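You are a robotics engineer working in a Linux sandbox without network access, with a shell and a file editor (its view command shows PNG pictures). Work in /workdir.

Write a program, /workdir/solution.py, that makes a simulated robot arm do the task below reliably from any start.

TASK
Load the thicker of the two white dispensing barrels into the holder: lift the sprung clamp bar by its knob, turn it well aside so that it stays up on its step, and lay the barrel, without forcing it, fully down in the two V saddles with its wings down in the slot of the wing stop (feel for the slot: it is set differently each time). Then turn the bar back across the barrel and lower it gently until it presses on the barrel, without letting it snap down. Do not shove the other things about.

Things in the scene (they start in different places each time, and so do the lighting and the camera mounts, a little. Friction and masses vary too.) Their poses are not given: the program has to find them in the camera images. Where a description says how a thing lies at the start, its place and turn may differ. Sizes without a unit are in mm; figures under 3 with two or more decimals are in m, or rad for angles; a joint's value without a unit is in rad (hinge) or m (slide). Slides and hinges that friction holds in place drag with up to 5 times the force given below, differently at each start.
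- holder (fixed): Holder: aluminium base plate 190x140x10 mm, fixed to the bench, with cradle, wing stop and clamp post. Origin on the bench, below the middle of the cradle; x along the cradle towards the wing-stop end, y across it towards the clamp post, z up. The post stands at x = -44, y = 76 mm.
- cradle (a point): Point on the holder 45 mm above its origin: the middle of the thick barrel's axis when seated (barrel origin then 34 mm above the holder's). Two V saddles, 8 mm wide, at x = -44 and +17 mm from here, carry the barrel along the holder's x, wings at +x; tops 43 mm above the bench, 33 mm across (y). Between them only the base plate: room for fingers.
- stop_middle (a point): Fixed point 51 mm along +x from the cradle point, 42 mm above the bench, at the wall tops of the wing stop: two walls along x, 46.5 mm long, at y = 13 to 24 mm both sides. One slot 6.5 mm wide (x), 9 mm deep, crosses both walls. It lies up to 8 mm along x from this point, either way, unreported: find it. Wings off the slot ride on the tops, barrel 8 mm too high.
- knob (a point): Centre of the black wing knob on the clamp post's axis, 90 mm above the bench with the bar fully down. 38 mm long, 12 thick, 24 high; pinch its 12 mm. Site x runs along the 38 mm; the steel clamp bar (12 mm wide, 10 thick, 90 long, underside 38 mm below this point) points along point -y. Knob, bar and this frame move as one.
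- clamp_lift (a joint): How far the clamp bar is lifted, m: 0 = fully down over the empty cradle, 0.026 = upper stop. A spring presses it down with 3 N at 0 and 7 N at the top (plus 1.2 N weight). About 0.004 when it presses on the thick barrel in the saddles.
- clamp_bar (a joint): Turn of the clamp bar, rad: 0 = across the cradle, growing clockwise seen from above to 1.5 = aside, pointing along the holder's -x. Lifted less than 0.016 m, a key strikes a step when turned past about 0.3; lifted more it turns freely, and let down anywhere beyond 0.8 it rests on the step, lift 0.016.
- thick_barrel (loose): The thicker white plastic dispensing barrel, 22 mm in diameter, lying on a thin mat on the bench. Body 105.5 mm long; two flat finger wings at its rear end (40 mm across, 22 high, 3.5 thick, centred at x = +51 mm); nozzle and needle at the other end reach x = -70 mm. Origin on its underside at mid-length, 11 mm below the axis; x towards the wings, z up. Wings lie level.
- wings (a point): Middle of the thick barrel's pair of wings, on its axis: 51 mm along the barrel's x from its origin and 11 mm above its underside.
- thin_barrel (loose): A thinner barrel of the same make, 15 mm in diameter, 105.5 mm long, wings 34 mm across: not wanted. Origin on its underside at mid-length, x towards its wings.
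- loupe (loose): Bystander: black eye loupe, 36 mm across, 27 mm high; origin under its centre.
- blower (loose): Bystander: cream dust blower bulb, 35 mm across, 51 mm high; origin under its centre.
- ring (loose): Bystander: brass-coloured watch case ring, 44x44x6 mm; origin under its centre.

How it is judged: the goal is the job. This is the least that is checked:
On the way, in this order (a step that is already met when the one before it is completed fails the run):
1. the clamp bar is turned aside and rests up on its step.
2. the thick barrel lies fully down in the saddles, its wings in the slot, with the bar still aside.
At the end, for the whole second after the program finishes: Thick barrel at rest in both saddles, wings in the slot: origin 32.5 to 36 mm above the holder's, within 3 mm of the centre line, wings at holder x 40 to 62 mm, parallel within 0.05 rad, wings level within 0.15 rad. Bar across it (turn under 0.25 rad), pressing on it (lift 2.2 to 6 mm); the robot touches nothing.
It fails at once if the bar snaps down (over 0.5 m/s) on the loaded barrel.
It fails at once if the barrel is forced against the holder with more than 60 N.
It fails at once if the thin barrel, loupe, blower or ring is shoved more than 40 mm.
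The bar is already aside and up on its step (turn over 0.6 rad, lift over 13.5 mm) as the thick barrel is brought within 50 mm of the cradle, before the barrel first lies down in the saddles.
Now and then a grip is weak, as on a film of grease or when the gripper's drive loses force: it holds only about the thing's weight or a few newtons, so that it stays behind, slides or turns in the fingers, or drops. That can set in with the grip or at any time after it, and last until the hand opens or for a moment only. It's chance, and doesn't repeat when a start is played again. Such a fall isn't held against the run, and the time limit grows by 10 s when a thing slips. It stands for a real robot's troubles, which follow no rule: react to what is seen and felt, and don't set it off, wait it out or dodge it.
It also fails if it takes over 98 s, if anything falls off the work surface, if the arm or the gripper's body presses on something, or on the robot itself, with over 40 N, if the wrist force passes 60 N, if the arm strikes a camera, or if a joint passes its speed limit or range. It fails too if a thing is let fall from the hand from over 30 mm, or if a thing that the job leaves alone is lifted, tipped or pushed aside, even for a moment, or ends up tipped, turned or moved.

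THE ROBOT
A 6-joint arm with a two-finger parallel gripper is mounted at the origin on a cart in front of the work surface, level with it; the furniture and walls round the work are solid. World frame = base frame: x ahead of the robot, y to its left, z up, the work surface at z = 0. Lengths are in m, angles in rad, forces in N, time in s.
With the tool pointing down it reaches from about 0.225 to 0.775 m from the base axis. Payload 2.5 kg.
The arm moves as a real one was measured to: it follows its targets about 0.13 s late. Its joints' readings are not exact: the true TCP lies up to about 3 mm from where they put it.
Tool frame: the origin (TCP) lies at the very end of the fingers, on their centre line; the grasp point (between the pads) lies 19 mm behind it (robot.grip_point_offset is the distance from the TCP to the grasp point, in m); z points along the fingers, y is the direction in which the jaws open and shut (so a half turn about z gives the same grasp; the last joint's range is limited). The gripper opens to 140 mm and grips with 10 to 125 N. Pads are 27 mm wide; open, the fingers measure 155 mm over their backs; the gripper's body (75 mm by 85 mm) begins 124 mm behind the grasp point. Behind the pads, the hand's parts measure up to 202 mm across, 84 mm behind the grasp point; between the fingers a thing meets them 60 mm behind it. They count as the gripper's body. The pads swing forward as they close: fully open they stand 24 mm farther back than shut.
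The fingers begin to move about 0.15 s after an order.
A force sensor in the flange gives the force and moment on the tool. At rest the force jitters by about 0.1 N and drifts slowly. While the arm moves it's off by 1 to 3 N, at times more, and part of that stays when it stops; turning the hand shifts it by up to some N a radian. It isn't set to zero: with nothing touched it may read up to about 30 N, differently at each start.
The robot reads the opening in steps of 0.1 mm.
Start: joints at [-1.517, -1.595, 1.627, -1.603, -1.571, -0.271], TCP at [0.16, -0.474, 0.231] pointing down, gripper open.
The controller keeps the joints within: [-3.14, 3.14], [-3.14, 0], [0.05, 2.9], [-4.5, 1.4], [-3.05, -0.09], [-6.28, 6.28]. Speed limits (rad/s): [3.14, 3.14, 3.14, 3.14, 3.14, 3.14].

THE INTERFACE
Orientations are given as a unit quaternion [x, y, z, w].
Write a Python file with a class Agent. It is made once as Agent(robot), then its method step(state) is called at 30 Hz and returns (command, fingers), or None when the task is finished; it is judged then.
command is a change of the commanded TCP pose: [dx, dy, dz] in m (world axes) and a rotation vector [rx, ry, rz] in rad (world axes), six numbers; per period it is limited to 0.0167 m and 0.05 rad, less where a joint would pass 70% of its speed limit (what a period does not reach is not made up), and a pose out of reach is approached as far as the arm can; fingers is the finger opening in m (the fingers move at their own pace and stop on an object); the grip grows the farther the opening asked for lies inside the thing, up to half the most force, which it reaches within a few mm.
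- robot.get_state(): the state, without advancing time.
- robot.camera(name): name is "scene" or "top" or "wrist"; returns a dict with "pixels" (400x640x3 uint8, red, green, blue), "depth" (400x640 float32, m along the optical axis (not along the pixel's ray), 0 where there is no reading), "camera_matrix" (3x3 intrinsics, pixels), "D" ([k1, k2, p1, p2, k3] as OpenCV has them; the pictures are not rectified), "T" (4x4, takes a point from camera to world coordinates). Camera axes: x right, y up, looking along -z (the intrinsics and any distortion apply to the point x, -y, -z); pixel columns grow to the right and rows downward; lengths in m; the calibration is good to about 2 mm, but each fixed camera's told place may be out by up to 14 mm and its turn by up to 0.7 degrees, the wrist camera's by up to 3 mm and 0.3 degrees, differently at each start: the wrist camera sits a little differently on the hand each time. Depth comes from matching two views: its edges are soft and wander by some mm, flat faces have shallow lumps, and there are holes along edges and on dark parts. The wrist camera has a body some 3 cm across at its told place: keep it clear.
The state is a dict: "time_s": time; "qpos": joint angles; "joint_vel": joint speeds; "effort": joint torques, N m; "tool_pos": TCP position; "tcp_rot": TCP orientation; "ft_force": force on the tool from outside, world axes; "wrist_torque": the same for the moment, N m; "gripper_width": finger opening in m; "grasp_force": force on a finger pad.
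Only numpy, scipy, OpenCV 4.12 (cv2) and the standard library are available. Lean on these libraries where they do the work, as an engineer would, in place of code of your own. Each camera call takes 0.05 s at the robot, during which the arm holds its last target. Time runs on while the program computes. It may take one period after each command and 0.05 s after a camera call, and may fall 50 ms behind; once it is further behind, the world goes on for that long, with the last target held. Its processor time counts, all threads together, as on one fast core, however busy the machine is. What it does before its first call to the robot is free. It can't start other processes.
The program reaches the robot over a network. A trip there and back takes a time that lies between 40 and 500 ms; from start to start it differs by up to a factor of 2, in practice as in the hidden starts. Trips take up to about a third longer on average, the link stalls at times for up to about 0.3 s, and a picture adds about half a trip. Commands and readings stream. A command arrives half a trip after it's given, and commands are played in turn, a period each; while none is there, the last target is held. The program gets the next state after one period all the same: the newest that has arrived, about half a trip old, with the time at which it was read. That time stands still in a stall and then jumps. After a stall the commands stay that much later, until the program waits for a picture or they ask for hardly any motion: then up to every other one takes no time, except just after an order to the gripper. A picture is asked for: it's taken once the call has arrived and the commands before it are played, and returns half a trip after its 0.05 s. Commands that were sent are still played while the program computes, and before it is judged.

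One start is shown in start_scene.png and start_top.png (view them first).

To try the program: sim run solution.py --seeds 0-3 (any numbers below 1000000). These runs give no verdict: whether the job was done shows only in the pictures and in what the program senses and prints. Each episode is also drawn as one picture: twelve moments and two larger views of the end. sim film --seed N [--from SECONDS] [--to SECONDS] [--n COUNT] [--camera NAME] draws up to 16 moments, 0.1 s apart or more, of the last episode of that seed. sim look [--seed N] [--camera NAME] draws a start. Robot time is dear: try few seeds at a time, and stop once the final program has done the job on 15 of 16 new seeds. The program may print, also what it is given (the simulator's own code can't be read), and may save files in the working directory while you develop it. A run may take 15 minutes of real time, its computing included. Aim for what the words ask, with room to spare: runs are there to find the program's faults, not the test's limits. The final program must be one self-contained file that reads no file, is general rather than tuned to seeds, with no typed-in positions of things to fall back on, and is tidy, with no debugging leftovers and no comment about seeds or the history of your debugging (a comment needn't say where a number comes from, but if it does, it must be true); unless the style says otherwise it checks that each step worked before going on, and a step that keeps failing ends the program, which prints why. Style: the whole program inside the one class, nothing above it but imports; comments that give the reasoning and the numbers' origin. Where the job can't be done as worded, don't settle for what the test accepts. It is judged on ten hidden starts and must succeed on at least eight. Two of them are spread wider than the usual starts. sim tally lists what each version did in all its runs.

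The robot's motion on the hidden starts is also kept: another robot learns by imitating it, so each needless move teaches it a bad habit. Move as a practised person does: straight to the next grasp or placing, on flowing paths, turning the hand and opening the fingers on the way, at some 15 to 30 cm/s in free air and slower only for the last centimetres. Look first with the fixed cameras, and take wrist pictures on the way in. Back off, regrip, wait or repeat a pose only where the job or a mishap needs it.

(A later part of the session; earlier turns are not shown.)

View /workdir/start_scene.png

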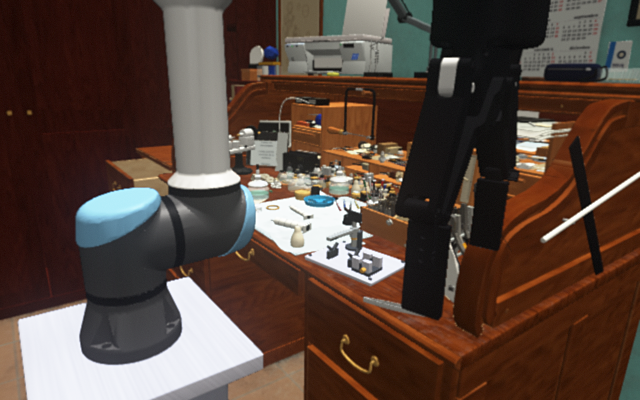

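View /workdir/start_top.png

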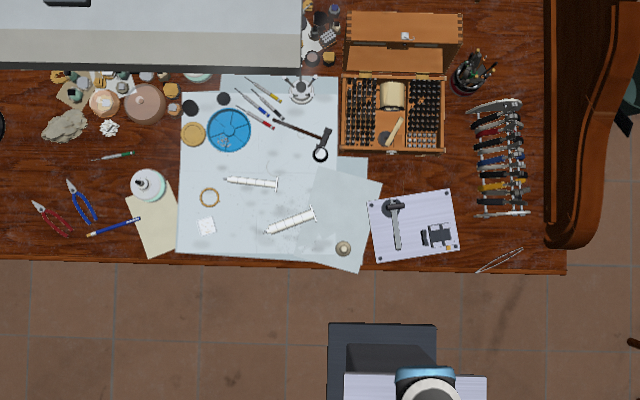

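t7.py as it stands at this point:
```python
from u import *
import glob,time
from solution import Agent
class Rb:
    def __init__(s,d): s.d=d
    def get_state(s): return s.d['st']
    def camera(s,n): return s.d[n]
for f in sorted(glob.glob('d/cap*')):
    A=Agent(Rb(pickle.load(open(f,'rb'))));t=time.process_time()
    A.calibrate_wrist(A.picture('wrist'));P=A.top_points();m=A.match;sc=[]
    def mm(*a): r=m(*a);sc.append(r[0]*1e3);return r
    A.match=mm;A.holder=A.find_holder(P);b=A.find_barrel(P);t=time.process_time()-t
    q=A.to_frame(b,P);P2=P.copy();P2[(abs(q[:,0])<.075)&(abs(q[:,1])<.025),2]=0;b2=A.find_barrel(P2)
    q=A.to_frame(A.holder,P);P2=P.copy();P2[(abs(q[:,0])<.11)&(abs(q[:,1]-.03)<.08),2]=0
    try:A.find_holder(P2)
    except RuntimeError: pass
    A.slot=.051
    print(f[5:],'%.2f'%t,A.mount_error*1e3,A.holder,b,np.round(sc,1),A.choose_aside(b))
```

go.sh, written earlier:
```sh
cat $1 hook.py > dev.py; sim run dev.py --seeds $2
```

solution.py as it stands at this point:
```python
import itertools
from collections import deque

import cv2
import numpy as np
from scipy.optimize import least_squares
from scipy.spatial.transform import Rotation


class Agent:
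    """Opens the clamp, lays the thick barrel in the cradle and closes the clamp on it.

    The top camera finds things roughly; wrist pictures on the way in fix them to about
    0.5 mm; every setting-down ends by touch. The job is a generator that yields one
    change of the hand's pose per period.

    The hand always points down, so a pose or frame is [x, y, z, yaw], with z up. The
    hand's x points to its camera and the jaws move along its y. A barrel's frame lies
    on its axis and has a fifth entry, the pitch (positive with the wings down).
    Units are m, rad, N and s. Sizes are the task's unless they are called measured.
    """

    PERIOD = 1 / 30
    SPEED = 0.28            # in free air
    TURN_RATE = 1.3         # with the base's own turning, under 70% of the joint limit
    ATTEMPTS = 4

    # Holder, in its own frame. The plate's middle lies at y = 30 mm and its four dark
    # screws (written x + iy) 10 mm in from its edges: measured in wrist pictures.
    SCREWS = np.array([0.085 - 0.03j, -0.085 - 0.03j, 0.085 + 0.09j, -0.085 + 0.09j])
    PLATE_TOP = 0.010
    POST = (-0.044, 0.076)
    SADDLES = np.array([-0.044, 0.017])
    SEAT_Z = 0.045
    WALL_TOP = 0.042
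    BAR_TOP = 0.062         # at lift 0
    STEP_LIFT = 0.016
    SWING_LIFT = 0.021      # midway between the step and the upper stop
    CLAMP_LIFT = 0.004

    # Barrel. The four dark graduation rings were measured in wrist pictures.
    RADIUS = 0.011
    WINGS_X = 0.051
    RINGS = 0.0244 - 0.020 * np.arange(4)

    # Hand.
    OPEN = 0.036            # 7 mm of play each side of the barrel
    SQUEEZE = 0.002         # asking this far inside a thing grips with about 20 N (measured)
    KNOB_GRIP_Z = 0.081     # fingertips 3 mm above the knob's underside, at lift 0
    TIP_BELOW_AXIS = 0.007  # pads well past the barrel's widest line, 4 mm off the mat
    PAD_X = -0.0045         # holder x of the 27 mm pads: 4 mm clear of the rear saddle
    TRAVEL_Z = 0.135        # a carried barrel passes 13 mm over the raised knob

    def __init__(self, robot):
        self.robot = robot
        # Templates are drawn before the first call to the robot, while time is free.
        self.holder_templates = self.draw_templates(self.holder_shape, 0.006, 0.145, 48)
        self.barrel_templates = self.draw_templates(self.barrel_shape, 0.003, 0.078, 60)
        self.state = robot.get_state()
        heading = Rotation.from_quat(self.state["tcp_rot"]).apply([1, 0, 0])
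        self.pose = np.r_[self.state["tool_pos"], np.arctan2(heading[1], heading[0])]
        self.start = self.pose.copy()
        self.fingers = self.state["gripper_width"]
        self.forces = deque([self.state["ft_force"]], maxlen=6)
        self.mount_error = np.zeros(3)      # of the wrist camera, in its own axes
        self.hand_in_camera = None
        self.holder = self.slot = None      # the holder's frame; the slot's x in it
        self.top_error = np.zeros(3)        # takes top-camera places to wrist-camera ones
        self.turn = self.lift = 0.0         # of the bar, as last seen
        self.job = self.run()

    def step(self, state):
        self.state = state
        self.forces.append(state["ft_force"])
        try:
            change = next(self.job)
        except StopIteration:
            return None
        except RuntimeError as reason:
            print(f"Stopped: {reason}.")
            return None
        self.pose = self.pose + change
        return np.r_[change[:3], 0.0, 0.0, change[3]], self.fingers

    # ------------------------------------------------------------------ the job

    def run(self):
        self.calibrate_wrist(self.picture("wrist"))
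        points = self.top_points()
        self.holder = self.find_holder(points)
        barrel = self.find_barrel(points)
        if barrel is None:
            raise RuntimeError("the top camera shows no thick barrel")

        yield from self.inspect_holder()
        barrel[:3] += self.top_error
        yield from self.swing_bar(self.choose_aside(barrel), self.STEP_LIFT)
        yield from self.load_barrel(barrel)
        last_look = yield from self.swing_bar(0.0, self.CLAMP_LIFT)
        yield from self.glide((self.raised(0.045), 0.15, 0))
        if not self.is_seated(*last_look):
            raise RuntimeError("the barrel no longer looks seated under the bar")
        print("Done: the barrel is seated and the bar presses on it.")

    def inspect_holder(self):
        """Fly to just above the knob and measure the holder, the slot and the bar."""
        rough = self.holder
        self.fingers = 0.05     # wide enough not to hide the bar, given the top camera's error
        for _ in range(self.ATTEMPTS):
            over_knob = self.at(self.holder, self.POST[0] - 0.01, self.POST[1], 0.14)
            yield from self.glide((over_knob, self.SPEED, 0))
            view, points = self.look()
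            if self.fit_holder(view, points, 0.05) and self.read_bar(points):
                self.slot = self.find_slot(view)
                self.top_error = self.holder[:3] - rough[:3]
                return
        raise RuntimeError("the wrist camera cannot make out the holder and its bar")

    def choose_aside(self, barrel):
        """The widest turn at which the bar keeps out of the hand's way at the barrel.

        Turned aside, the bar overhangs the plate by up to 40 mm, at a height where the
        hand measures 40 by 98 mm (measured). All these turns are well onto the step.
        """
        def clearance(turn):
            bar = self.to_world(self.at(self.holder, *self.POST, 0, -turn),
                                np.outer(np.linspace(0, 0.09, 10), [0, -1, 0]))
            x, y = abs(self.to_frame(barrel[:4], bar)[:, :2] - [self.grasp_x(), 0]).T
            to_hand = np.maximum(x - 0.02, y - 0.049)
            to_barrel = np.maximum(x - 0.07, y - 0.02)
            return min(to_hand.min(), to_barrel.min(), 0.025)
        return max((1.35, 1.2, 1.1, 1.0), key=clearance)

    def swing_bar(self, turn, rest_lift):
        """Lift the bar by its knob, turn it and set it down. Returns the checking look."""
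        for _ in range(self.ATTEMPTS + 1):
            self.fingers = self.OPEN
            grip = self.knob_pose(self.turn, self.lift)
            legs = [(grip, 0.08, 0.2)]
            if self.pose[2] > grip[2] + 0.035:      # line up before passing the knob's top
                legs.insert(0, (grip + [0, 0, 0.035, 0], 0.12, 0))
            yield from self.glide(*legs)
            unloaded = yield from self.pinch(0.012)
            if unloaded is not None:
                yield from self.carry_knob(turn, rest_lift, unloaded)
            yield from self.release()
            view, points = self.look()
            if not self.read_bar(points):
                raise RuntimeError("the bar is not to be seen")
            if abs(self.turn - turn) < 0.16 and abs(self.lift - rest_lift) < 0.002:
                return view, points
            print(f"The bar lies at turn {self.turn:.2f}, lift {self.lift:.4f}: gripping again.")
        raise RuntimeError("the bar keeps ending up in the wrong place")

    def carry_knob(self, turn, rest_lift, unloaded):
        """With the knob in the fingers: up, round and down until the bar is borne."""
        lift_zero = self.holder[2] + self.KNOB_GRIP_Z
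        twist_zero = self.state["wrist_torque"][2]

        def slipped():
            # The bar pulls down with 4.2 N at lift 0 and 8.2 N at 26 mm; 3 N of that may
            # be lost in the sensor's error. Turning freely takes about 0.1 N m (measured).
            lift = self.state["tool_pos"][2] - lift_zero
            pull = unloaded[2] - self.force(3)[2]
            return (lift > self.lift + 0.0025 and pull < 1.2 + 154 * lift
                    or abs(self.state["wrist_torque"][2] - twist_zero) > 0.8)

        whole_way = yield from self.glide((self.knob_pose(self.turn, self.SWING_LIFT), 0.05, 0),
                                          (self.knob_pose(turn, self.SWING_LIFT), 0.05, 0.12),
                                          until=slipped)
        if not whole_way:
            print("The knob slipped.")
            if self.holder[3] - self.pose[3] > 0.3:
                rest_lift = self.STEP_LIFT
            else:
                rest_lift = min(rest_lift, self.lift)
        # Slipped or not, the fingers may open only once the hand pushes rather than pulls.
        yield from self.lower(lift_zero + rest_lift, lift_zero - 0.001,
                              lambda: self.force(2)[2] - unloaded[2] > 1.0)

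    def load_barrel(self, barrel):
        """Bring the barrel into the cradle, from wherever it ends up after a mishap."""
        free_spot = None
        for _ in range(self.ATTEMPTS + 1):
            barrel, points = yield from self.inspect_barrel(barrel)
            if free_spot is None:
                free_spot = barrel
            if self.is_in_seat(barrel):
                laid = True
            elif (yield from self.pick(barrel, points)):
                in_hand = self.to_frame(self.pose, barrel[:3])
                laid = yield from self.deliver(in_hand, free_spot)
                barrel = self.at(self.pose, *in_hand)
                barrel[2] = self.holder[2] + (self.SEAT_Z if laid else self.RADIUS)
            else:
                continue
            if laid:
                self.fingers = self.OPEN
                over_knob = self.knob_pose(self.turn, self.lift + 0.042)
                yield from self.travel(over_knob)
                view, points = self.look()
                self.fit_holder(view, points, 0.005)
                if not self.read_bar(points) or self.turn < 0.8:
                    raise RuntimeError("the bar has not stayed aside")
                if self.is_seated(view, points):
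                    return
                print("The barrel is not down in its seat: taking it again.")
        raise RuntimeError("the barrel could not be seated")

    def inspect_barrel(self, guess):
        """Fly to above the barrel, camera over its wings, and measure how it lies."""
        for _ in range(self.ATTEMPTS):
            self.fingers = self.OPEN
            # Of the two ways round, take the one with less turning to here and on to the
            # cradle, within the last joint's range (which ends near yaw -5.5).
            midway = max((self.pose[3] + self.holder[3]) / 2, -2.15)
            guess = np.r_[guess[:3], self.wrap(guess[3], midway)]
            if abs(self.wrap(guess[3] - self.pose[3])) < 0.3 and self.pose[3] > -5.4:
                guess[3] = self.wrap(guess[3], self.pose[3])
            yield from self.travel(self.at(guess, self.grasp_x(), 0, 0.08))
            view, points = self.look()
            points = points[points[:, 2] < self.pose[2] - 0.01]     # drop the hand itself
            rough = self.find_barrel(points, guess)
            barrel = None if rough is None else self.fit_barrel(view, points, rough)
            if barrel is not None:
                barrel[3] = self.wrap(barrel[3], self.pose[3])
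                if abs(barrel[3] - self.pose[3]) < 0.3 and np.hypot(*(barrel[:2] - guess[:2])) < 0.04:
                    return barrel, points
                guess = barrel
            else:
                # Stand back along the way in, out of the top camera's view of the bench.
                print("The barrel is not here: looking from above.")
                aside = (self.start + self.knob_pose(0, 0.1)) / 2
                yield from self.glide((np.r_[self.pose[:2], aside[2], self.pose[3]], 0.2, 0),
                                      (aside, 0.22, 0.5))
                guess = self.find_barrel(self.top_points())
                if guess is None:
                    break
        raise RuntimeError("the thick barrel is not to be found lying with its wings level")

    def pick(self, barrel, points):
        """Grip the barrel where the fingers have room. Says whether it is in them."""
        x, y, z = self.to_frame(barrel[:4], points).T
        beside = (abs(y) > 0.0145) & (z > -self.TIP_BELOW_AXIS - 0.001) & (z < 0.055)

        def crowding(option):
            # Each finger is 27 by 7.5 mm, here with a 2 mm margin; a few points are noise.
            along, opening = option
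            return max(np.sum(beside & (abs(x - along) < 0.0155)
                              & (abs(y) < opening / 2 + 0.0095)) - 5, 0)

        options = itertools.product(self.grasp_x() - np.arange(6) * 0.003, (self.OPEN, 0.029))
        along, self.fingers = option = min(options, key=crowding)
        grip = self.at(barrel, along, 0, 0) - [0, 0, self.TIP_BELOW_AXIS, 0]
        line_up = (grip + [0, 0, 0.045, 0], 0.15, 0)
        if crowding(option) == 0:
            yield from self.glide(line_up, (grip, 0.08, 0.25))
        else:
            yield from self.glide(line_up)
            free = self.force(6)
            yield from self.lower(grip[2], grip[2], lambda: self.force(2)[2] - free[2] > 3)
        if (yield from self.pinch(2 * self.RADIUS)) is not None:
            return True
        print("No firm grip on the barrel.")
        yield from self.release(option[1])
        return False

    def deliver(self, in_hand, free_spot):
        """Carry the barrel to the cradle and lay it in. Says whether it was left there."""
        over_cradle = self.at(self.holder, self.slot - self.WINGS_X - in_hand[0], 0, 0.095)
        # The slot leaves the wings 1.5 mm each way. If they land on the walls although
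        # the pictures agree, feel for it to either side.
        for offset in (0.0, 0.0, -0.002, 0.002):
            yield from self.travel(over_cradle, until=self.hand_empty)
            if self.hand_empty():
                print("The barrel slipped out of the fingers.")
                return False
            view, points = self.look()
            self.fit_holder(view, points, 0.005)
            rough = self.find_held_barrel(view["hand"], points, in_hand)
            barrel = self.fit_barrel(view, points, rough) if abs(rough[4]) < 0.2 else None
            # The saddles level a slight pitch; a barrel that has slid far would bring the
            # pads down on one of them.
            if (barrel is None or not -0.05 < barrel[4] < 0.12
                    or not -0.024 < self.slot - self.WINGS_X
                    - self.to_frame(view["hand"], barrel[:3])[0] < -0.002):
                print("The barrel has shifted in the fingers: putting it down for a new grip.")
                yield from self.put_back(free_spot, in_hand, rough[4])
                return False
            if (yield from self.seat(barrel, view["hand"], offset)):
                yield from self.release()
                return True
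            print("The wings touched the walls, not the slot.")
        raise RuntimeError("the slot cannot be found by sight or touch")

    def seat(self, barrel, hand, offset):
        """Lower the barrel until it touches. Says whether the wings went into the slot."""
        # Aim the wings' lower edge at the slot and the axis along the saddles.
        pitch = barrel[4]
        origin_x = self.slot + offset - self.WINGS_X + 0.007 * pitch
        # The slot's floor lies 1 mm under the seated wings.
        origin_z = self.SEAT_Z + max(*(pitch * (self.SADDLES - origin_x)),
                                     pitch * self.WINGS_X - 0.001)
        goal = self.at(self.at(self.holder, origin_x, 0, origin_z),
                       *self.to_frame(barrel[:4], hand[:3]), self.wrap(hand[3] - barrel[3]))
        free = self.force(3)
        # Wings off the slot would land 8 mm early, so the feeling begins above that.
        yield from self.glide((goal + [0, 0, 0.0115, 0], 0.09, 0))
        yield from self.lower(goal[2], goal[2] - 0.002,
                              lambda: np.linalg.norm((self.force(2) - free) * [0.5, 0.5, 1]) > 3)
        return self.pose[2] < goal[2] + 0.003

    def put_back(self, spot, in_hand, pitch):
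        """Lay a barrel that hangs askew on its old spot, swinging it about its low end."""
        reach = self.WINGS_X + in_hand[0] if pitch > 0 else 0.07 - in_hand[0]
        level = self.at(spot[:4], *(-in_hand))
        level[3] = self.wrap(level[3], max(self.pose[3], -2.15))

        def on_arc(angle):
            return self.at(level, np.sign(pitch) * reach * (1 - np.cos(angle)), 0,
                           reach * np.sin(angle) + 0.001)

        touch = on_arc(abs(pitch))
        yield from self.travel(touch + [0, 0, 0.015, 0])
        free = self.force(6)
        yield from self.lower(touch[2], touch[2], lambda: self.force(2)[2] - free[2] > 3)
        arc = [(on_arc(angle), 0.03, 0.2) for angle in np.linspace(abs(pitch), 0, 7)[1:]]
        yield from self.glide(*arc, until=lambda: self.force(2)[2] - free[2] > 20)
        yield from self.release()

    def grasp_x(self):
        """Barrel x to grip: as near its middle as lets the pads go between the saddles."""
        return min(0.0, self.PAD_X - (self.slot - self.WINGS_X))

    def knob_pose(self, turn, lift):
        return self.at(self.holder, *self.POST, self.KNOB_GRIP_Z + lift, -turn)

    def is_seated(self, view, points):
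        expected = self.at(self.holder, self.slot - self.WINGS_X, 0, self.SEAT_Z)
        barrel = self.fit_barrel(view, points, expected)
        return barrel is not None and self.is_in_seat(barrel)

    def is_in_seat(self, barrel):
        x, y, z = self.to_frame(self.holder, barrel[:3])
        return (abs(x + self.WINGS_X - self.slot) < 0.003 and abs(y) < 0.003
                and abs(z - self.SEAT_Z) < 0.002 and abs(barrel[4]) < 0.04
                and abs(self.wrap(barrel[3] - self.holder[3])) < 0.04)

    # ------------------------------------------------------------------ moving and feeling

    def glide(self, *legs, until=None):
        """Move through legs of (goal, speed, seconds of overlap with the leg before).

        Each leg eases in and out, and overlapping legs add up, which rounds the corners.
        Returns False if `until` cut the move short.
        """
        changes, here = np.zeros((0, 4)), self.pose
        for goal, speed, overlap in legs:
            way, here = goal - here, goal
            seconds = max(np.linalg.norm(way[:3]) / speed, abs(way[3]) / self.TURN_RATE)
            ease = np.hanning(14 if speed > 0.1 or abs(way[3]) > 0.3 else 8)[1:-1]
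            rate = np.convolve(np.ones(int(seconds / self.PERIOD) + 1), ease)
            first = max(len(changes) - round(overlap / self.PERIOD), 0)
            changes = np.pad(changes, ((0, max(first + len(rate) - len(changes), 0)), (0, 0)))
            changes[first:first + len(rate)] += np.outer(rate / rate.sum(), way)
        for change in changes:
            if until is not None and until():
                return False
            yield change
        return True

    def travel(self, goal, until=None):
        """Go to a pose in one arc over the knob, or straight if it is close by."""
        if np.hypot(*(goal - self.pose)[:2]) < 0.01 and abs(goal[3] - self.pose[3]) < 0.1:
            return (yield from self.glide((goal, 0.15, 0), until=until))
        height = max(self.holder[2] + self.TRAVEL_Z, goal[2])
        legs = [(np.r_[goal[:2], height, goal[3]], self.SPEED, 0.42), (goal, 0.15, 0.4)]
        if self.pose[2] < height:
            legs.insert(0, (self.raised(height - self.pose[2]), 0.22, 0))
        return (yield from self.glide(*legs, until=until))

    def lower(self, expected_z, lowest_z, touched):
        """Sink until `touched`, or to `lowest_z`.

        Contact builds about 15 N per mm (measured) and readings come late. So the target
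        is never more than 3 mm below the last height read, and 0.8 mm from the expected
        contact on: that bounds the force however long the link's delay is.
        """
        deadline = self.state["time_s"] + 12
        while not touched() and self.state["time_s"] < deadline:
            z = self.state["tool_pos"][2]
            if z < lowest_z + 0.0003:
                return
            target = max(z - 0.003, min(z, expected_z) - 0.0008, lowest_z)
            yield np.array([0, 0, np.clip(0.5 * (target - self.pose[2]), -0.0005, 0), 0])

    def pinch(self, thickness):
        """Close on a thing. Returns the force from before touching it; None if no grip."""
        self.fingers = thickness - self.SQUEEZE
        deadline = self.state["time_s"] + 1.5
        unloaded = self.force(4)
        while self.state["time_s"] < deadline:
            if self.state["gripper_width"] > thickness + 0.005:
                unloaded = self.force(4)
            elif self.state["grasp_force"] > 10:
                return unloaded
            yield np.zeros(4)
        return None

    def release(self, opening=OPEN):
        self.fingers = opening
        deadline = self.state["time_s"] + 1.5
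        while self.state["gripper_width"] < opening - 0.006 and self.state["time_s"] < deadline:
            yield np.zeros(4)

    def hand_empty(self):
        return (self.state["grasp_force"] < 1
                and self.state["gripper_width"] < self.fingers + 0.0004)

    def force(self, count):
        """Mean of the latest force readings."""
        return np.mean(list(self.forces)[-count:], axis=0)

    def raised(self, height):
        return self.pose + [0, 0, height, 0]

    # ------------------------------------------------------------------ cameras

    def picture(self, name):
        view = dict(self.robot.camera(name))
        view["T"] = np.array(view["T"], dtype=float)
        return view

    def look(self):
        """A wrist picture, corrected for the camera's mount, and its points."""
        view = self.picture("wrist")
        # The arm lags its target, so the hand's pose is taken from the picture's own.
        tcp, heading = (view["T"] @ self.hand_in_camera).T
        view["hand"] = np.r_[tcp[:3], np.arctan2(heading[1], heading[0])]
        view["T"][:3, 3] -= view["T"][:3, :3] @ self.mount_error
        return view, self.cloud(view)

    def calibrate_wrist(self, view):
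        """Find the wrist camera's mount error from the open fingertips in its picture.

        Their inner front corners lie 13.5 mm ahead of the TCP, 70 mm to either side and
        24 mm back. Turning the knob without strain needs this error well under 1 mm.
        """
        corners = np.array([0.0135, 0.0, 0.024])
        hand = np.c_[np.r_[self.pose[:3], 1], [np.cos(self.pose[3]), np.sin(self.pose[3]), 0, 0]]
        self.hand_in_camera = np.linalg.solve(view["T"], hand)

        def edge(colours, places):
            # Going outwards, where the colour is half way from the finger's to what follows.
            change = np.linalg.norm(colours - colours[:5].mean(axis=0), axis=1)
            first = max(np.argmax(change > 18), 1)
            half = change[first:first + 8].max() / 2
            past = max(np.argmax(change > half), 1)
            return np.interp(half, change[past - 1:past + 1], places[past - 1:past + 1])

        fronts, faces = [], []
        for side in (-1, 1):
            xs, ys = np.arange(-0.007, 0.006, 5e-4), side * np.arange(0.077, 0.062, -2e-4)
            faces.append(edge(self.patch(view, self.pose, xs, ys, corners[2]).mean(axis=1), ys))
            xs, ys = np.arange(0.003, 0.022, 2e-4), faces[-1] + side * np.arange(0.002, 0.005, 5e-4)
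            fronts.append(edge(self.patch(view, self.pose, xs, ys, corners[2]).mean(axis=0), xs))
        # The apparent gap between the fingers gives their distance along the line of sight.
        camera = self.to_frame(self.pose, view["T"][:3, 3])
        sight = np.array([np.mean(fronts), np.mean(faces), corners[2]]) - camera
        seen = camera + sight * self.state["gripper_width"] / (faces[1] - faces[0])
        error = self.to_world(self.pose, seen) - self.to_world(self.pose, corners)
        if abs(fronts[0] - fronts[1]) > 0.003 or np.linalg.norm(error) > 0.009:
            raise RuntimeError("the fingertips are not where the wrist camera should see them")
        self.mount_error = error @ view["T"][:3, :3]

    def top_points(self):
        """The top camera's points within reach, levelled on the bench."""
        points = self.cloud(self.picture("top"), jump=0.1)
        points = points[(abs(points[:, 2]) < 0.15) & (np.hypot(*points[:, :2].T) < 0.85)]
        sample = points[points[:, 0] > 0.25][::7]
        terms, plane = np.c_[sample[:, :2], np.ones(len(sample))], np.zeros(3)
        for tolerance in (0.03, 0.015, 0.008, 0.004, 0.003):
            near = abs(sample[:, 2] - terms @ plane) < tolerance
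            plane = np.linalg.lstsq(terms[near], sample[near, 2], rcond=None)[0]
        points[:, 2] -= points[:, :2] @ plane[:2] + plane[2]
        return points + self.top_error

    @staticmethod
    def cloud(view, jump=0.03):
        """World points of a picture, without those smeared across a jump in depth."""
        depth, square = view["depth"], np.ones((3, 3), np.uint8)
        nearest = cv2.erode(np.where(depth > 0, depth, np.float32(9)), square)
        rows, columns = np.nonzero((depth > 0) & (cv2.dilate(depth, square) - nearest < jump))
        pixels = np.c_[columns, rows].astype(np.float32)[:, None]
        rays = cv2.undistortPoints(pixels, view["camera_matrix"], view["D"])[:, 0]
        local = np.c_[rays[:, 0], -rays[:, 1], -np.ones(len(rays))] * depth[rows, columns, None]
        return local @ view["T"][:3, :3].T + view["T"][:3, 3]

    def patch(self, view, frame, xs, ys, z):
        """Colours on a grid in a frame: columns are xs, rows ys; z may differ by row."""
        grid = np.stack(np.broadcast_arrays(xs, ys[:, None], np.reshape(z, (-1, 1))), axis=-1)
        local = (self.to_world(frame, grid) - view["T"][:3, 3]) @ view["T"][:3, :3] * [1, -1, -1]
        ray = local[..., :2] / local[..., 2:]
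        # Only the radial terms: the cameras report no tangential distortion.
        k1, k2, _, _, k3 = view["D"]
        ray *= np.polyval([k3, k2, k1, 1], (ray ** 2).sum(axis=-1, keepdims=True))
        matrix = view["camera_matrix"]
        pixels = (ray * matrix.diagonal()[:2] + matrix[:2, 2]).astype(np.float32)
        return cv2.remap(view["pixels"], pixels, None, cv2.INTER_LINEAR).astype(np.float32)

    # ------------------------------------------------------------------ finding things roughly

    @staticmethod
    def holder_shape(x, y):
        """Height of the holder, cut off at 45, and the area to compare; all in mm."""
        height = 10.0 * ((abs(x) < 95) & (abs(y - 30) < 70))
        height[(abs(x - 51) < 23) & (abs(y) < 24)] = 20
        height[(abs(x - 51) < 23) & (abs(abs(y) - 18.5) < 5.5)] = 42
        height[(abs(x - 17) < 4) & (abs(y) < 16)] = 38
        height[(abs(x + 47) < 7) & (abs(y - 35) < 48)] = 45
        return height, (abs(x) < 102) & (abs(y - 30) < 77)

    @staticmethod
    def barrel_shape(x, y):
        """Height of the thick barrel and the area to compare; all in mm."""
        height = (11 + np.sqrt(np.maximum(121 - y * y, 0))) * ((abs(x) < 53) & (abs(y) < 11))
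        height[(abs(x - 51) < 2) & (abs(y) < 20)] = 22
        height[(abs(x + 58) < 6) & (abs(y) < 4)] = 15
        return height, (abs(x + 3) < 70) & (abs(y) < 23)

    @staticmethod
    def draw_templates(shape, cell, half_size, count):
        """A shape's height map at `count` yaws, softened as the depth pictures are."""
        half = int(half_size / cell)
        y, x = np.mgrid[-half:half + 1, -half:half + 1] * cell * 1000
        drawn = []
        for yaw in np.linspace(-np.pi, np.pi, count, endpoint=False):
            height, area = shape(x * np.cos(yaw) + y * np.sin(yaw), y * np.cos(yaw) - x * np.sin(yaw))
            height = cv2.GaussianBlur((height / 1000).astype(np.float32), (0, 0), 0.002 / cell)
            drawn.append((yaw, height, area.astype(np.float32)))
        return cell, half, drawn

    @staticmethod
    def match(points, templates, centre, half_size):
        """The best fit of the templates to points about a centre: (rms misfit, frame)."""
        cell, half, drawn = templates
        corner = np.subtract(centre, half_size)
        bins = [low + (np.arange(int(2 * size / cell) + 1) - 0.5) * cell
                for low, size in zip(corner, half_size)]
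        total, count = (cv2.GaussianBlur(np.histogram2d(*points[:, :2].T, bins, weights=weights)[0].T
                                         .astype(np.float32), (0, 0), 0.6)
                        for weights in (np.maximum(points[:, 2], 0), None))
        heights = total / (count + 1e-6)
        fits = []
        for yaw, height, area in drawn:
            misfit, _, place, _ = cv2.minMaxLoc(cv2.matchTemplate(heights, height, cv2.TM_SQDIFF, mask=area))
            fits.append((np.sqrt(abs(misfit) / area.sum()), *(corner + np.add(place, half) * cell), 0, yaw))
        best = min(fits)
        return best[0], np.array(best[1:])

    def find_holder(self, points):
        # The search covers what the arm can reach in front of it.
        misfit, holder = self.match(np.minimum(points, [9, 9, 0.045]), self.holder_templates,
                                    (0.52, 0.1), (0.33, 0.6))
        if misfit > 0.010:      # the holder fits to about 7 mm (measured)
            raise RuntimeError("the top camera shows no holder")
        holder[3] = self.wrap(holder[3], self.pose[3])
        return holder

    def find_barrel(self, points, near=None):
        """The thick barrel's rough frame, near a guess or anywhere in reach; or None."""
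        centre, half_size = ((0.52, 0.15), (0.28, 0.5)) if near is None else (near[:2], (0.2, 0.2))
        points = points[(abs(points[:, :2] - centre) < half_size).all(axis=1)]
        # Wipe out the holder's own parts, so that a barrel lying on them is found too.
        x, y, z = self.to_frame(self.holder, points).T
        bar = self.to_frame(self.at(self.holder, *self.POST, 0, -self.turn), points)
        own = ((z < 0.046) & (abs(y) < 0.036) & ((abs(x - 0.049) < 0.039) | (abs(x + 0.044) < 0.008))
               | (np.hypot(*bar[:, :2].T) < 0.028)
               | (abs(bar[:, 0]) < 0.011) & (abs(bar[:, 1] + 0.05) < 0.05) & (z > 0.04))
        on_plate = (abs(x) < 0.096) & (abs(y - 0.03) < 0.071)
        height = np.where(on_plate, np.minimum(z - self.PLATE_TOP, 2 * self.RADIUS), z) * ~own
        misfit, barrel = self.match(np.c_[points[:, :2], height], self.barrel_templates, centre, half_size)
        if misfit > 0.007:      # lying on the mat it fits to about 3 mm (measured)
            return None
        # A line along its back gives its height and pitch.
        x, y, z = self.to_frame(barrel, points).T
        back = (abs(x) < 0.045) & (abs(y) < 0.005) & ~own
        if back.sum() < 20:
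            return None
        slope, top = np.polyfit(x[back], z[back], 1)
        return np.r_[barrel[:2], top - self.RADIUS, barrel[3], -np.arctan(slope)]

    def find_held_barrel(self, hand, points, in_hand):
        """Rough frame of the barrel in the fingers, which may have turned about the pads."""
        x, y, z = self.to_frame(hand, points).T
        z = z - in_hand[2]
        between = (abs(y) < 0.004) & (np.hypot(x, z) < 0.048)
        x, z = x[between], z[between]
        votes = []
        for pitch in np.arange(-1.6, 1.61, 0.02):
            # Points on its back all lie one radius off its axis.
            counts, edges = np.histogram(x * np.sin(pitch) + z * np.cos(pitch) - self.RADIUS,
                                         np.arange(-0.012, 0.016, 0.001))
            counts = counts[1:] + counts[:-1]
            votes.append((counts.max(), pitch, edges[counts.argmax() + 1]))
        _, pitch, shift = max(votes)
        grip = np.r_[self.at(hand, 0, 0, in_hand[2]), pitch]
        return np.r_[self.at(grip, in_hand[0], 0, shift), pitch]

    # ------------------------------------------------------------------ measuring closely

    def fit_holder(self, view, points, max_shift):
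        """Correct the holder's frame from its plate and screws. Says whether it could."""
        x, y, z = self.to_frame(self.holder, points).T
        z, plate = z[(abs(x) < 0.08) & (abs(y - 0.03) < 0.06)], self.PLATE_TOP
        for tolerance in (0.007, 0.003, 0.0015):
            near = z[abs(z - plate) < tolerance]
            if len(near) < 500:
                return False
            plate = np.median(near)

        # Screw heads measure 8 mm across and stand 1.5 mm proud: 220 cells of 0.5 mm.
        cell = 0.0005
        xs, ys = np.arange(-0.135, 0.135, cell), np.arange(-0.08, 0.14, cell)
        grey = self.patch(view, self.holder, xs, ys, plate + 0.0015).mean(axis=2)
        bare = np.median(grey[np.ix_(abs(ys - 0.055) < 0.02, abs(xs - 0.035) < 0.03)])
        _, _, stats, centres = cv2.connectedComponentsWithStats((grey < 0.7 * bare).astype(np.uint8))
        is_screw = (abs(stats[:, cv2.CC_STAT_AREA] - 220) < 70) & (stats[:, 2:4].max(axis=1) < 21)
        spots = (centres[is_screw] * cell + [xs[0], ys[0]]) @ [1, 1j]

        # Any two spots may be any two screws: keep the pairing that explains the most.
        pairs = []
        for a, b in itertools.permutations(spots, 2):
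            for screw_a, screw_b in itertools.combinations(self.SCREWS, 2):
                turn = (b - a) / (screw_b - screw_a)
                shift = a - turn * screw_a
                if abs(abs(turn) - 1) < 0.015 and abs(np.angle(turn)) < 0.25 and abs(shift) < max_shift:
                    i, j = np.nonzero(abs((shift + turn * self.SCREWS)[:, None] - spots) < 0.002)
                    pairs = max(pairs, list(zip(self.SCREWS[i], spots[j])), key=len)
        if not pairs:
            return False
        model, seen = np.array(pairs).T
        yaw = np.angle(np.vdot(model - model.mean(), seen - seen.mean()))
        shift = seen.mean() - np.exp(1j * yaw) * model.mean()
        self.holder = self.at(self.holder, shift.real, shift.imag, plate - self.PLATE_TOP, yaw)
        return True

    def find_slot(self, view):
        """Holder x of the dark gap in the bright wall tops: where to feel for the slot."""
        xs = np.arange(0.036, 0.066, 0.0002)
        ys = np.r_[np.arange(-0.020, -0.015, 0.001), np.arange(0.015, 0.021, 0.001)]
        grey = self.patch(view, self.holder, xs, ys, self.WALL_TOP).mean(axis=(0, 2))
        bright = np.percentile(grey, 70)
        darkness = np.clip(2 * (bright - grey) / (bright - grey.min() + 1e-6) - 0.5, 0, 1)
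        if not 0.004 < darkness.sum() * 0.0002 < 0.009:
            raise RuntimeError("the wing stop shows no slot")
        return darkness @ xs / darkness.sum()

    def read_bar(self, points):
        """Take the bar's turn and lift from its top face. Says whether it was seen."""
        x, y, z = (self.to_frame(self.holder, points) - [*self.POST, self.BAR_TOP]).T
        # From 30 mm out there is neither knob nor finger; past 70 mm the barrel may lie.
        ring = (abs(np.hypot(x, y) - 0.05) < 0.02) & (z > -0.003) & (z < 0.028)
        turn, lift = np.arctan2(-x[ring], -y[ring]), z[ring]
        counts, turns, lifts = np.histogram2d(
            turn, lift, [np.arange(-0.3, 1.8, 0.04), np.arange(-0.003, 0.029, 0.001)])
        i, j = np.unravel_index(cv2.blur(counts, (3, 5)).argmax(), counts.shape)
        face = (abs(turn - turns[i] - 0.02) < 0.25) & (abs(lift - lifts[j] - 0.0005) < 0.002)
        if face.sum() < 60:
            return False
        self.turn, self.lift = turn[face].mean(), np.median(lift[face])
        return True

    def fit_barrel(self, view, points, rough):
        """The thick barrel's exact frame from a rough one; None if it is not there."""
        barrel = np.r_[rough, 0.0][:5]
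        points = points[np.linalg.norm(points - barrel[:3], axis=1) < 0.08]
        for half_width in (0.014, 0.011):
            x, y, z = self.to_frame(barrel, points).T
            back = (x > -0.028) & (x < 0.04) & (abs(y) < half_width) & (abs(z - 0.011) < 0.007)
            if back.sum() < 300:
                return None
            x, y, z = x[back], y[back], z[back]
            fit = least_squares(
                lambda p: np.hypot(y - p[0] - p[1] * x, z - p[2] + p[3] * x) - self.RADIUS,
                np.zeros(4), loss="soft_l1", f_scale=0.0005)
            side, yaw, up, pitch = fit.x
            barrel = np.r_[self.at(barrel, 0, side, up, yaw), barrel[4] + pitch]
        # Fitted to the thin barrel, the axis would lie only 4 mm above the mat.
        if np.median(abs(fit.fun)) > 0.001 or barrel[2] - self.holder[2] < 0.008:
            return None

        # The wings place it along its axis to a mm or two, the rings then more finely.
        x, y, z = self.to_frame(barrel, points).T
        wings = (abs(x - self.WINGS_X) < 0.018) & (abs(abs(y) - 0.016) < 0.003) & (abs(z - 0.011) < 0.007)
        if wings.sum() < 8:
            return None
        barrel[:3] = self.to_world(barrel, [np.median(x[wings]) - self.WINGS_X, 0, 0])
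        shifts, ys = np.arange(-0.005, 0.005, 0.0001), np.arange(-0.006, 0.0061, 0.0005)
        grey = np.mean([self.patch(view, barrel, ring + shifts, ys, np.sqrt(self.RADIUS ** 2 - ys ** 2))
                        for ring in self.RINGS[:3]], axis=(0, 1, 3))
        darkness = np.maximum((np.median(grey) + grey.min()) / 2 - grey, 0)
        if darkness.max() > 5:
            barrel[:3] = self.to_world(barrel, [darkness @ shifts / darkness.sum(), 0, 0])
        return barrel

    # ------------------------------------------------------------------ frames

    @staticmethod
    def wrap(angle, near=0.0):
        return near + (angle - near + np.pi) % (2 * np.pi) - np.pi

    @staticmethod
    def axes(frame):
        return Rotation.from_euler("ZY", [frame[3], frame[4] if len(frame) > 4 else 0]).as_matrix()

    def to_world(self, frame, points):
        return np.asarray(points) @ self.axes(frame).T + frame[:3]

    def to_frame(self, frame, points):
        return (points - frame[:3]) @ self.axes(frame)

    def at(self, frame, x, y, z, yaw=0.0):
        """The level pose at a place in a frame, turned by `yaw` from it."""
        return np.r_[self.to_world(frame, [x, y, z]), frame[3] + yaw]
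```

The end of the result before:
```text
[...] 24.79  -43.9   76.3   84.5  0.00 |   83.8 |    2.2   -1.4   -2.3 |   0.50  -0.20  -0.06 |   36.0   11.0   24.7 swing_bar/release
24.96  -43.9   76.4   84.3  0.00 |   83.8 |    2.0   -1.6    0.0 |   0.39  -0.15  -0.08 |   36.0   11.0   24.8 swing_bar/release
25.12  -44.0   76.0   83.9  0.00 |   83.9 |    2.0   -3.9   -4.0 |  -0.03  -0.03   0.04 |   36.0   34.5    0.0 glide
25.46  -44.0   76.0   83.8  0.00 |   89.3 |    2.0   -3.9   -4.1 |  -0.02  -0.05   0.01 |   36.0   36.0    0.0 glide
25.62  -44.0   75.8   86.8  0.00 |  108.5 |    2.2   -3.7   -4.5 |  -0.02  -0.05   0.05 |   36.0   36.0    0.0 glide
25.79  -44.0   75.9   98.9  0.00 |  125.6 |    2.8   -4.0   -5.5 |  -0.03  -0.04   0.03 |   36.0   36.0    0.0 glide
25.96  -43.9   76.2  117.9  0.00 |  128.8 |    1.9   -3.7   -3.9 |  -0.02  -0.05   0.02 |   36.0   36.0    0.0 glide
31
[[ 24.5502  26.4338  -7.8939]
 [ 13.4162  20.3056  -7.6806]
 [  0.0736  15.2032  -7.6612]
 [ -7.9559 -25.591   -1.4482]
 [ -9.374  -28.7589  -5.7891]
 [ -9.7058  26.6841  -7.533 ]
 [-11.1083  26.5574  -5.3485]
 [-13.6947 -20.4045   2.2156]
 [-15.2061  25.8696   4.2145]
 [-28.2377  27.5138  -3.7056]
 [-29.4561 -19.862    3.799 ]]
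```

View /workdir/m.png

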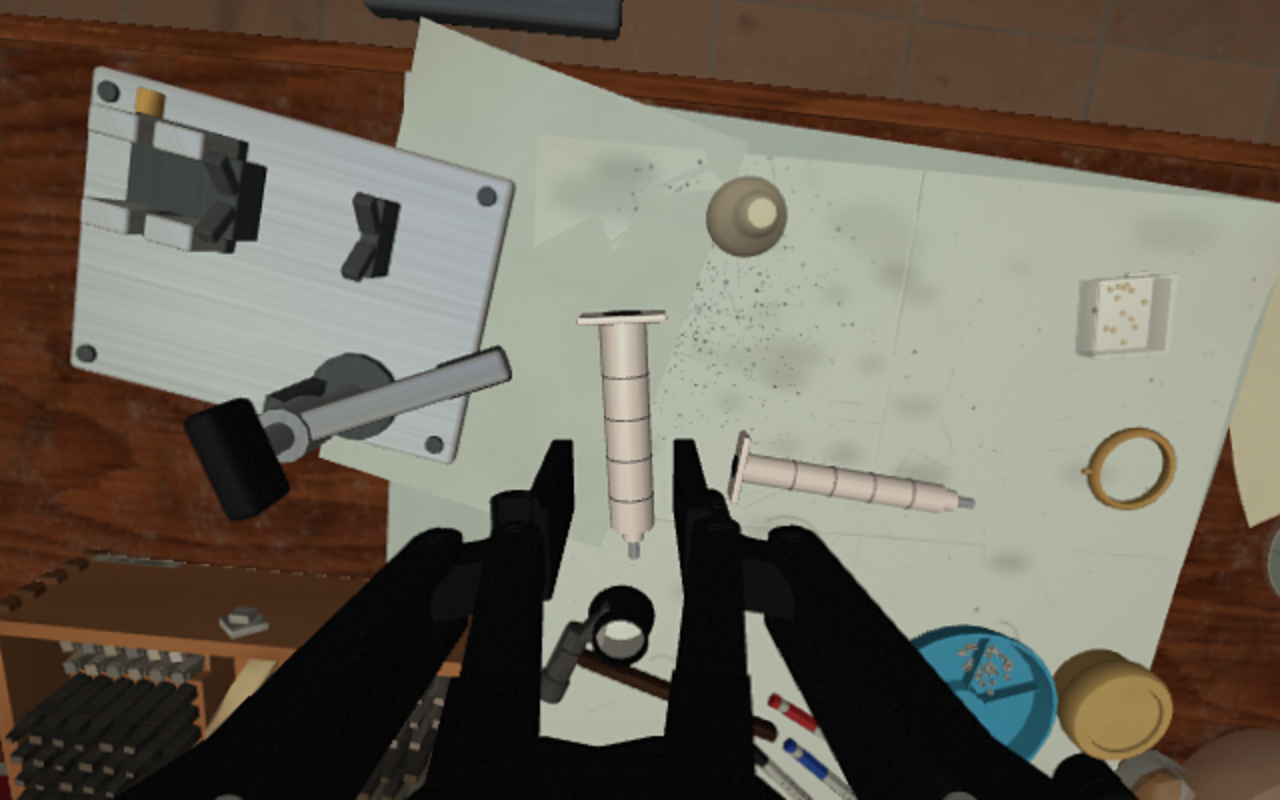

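```bash
cd /workdir; python3 - <<'E'
s=open('solution.py').read()
def rep(a,b):
    global s
    assert s.count(a)==1,a
    s=s.replace(a,b)
rep('''self.forces = deque([self.state["ft_force"]], maxlen=6)''','''self.recent = deque([self.state], maxlen=6)''')
rep('''        self.state = state
        self.forces.append(state["ft_force"])
''','''        if state["time_s"] > self.state["time_s"]:      # a stalled link repeats the last state
            self.recent.append(state)
        self.state = state
''')
rep('''        return np.mean(list(self.forces)[-count:], axis=0)''','''        return np.mean([state["ft_force"] for state in list(self.recent)[-count:]], axis=0)''')
a=s.index("        def slipped():");b=s.index("        whole_way =")
s=s[:a]+'''        def amiss(state):
            # The bar pulls down with 4.2 N at lift 0 and 8.2 N at 26 mm; 3 N of that may
            # be lost in the sensor's error. Turning freely takes about 0.1 N m (measured),
            # far less than a key that has dropped against the step.
            lift = state["tool_pos"][2] - lift_zero
            pull = unloaded[2] - state["ft_force"][2]
            return (lift > self.lift + 0.002 and pull < 1.2 + 154 * lift
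                    or abs(state["wrist_torque"][2] - twist_zero) > 0.8)

        def slipped():
            return all(amiss(state) for state in list(self.recent)[-3:])

'''+s[b:]
rep('''        legs = [(np.r_[goal[:2], height, goal[3]], self.SPEED, 0.42), (goal, 0.15, 0.4)]
        if self.pose[2] < height:
            legs.insert(0, (self.raised(height - self.pose[2]), 0.22, 0))
''','''        rise = height - self.pose[2]
        # Set off sideways half way up, when the fingers are about clear of what they left.
        legs = [(np.r_[goal[:2], height, goal[3]], self.SPEED, (max(rise, 0) / 0.22 + 0.4) / 2),
                (goal, 0.15, 0.4)]
        if rise > 0:
            legs.insert(0, (self.raised(rise), 0.22, 0))
''')
rep("free = self.force(3)","free = self.force(6)")
rep('''"""World points of a picture, without those smeared across a jump in depth."""''','''"""World points of a picture, less speckles and points smeared across a depth jump."""''')
rep('''        rows, columns = np.nonzero((depth > 0) & (cv2.dilate(depth, square) - nearest < jump))
''','''        rows, columns = np.nonzero((depth > 0) & (cv2.dilate(depth, square) - nearest < jump)
                                   & (abs(depth - cv2.medianBlur(depth, 3)) < jump / 10))
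''')
rep("0.0095)) - 5, 0)","0.0095)) - 10, 0)")
rep("(z > -self.TIP_BELOW_AXIS - 0.001)","(z > -self.TIP_BELOW_AXIS)")
rep('''        slope, top = np.polyfit(x[back], z[back], 1)
''','''        slope, top = np.polyfit(x[back], z[back], 1)
''')
open('solution.py','w').write(s)
E
python3 t7.py | cut -c1-150;  sh go.sh solution.py 20-25 | grep -v -e drawn -e printed
```

```text
0.pkl 0.86 [ 1.5895 -3.3026  0.4431] [ 0.49    0.004   0.     -1.8326] [ 0.561   0.226   0.0103  2.0944 -0.0029] [ 7.   2.9  6.5 11.2] 1.35
_115719.pkl 0.83 [ 1.8059  1.0956 -0.6932] [ 0.472   0.004   0.     -1.7017] [0.546  0.286  0.0085 0.6283 0.0304] [ 7.5  3.3  5.8 11.1] 1.35
_167120.pkl 0.89 [ 0.2143 -1.9872  0.8854] [ 0.484   0.124   0.     -1.7017] [ 0.462   0.397   0.0091 -0.733  -0.019 ] [ 6.9  2.7  6.6 11. ] 1.35
_214140.pkl 0.77 [-1.207  -2.8671 -1.7204] [ 0.46    0.082   0.     -1.8326] [ 0.54    0.244   0.0096 -2.9322 -0.0158] [ 6.6  3.4  6.7 10.9] 1.0
_21550.pkl 0.92 [ 0.0912 -2.3371  0.4794] [ 0.472   0.094   0.     -1.4399] [0.537  0.346  0.01   0.6283 0.0011] [ 7.1  2.6  6.1 11.2] 1.35
_24447.pkl 0.88 [ 1.6003 -3.4317 -0.9251] [ 0.502   0.01    0.     -1.8326] [ 0.546   0.331   0.0093 -1.2566  0.001 ] [ 7.1  2.8  6.5 11.6] 1.35
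_281988.pkl 0.88 [ 0.8926 -1.6202  1.4736] [ 0.478   0.01    0.     -1.5708] [ 0.513   0.316   0.0091  1.1519 -0.0142] [ 7.1  2.9  6.6 11.2] 1.35
_285565.pkl 0.88 [ 1.726  -2.2008  2.2551] [ 0.478   0.004   0.     -1.7017] [ 0.489   0.43    0.009  -1.885   0.0034] [ 7.2  3.2  4.8 10.6] 1.35
_298554.pkl 0.89 [ 2.2449 -1.3333  0.9958] [ 0.472  -0.002   0.     -1.4399] [ 0.579   0.403   0.0107  1.7802 -0.0011] [ 6.8  3.5  6.8 11.3] 1.35
_461111.pkl 0.93 [ 2.208  -3.5702 -1.5155] [ 0.478   0.004   0.     -1.8326] [0.546  0.259  0.0088 1.6755 0.0009] [ 6.8  3.5  5.4 10.7] 1.35
_723969.pkl 0.98 [ 1.0264 -0.2785 -2.196 ] [ 0.46    0.016   0.     -1.8326] [0.531  0.361  0.0103 1.885  0.0247] [ 7.2  3.1  6.6 10.8] 1.35
_75082.pkl 0.98 [-1.2418 -2.6651  0.4335] [ 0.478   0.04    0.     -1.4399] [ 0.552   0.346   0.0095 -2.9322  0.0167] [ 6.7  3.   6.4 11. ] 1.35
seed 20: ran (27.62 s, 0.53 s of it while the program computed)
  peaks (forces smoothed over 0.04 s; joint_speed as a share of its limit): {'wrist_N': 14.64, 'joint_speed': 0.47}
      3.4 bar True 0.018 -0.3
      7.6 lower 0.6s end -0.8 mm True
      7.9 bar True 1.313 15.4
     10.4 barrel [-212.1  119.3   12.9] yaw -3.117 pitch 0.004 hand [  9.8  -0.4 -78.5]
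     15.7 barrel [  1.1   0.6 104.1] yaw 0.000 pitch 0.004 hand [9.8 0.  6.5]
     18.3 lower 1.6s end -1.6 mm True
     20.4 bar True 1.310 15.4
     20.4 barrel [-0.3 -0.3 44.4] yaw 0.001 pitch 0.000 hand [ 84.7  25.7 -93.9]
     25.1 lower 1.7s end -1.7 mm True
     25.4 bar True -0.019 2.5
     26.2 barrel [-0.4 -0.2 44.1] yaw -0.002 pitch 0.003 hand [ 48.3 -76.2 -39.2]
    Done: the barrel is seated and the bar presses on it.
    id 655252 slot 0.055773596186107666 holder [ 0.4549  0.0302  0.0006 -1.4591]
seed 21: ran (26.91 s, 0.5 s of it while the program computed)
  peaks (forces smoothed over 0.04 s; joint_speed as a share of its limit): {'wrist_N': 13.21, 'joint_speed': 0.56}
      3.5 bar True 0.027 -0.2
      7.7 lower 0.7s end -0.8 mm True
      8.1 bar True 1.336 15.7
     10.1 barrel [-277.2   19.2   12.9] yaw -2.499 pitch 0.002 hand [  2.7  -2.  -79.3]
     14.8 barrel [  0.7   0.2 104.6] yaw 0.003 pitch 0.003 hand [6.6 0.1 6.8]
     17.3 lower 1.5s end -0.9 mm True
     19.4 bar True 1.328 15.8
     19.4 barrel [ 0.4 -0.2 44.7] yaw 0.003 pitch -0.001 hand [ 83.7  24.8 -93.9]
     24.2 lower 1.7s end -0.9 mm True
     24.6 bar True -0.023 2.8
     25.5 barrel [ 0.6 -0.  44.9] yaw -0.000 pitch -0.004 hand [ 46.7 -76.  -39.2]
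    Done: the barrel is seated and the bar presses on it.
    id 407745 slot 0.05302266307814229 holder [ 0.4784  0.0078 -0.0006 -1.6202]
seed 22: ran (27.96 s, 0.41 s of it while the program computed)
  peaks (forces smoothed over 0.04 s; joint_speed as a share of its limit): {'wrist_N': 13.66, 'joint_speed': 0.53}
      3.4 bar True 0.066 -0.4
      7.8 lower 1.0s end -0.9 mm True
      8.1 bar True 1.328 15.6
     10.8 barrel [-354.7    6.8   12.8] yaw 2.918 pitch -0.006 hand [  7.5   0.  -77.9]
     16.1 barrel [  0.7   0.3 104.8] yaw -0.004 pitch 0.002 hand [ 3.6 -0.   7. ]
     18.4 lower 1.4s end -0.9 mm True
     20.6 bar True 1.330 15.5
     20.6 barrel [ 0.4 -0.2 44.7] yaw 0.002 pitch -0.005 hand [ 83.4  21.6 -93.7]
     25.4 lower 1.8s end -1.3 mm True
     25.7 bar True -0.020 2.7
     26.6 barrel [ 0.4  0.3 44.8] yaw -0.006 pitch -0.003 hand [ 43.5 -75.7 -38.9]
    Done: the barrel is seated and the bar presses on it.
    id 241560 slot 0.05009053720203123 holder [ 0.4686  0.0015 -0.0007 -1.4819]
seed 23: ran (28.56 s, 0.45 s of it while the program computed)
  peaks (forces smoothed over 0.04 s; joint_speed as a share of its limit): {'wrist_N': 9.95, 'joint_speed': 0.43}
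      3.5 bar True 0.090 -0.2
      8.0 lower 1.0s end -0.8 mm True
      8.3 bar True 1.324 15.6
     11.7 barrel [-357.4  -37.2   13. ] yaw 1.461 pitch 0.001 hand [  4.    0.7 -78.4]
     16.1 barrel [  0.2   0.2 104.5] yaw 0.001 pitch 0.005 hand [7.7 0.1 6.8]
     18.9 lower 1.7s end -1.1 mm True
     21.0 bar True 1.321 15.7
     21.0 barrel [ 0.1 -0.1 44.4] yaw -0.002 pitch 0.001 hand [ 83.7  24.9 -94. ]
     25.9 lower 1.8s end -1.2 mm True
     26.2 bar True -0.022 2.8
     27.1 barrel [ 0.1 -0.6 44.7] yaw -0.003 pitch 0.002 hand [ 47.2 -76.6 -39.1]
    Done: the barrel is seated and the bar presses on it.
    id 785669 slot 0.054080565583012885 holder [ 0.4909  0.0191 -0.0001 -1.7474]
seed 24: ran (29.49 s, 0.39 s of it while the program computed)
  peaks (forces smoothed over 0.04 s; joint_speed as a share of its limit): {'wrist_N': 15.51, 'joint_speed': 0.58}
      3.2 bar True 0.057 -0.3
      7.2 lower 0.5s end -0.8 mm True
      7.6 bar True 1.316 15.6
      9.8 barrel [-363.4   19.2   13. ] yaw -1.822 pitch -0.001 hand [ -3.7  -1.9 -79.9]
     14.9 lower 4.2s end 0.0 mm False
     17.7 barrel [  0.5   0.4 104.5] yaw -0.006 pitch 0.002 hand [ 5.2 -0.1  7.1]
     20.0 lower 1.4s end -1.0 mm True
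     22.1 bar True 1.324 15.3
     22.1 barrel [ 0.  -0.1 44.7] yaw -0.003 pitch -0.000 hand [ 84.   22.4 -93.8]
     27.0 lower 1.7s end -1.7 mm True
     27.3 bar True -0.009 2.5
     28.1 barrel [-0.2 -0.1 44.4] yaw -0.003 pitch -0.006 hand [ 44.7 -76.1 -39. ]
    Done: the barrel is seated and the bar presses on it.
    id 81148 slot 0.051818865532559724 holder [ 0.4606  0.0022 -0.0007 -1.5566]
seed 25: ran (27.77 s, 0.62 s of it while the program computed)
  peaks (forces smoothed over 0.04 s; joint_speed as a share of its limit): {'wrist_N': 15.11, 'joint_speed': 0.54}
      3.5 bar True 0.047 -0.5
      7.7 lower 0.6s end -0.9 mm True
      8.0 bar True 1.315 15.3
     10.3 barrel [-339.8  -19.7   12.8] yaw -2.188 pitch -0.001 hand [  1.6  -3.5 -80.6]
     15.0 barrel [  0.7   0.4 104.1] yaw 0.000 pitch 0.001 hand [ 0.  -0.1  6.7]
     17.7 lower 1.8s end -1.4 mm True
     19.8 bar True 1.321 15.0
     19.8 barrel [ 0.1  0.1 44.5] yaw -0.001 pitch -0.006 hand [ 81.5  13.6 -93.5]
     25.0 lower 2.1s end -1.9 mm True
     25.4 bar True -0.013 2.1
     26.3 barrel [-0.1  0.6 44. ] yaw -0.004 pitch -0.005 hand [ 35.7 -75.4 -39.1]
    Done: the barrel is seated and the bar presses on it.
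    id 81246 slot 0.04273512617345155 holder [ 0.498  -0.0047  0.0003 -1.6257]
6 run
```

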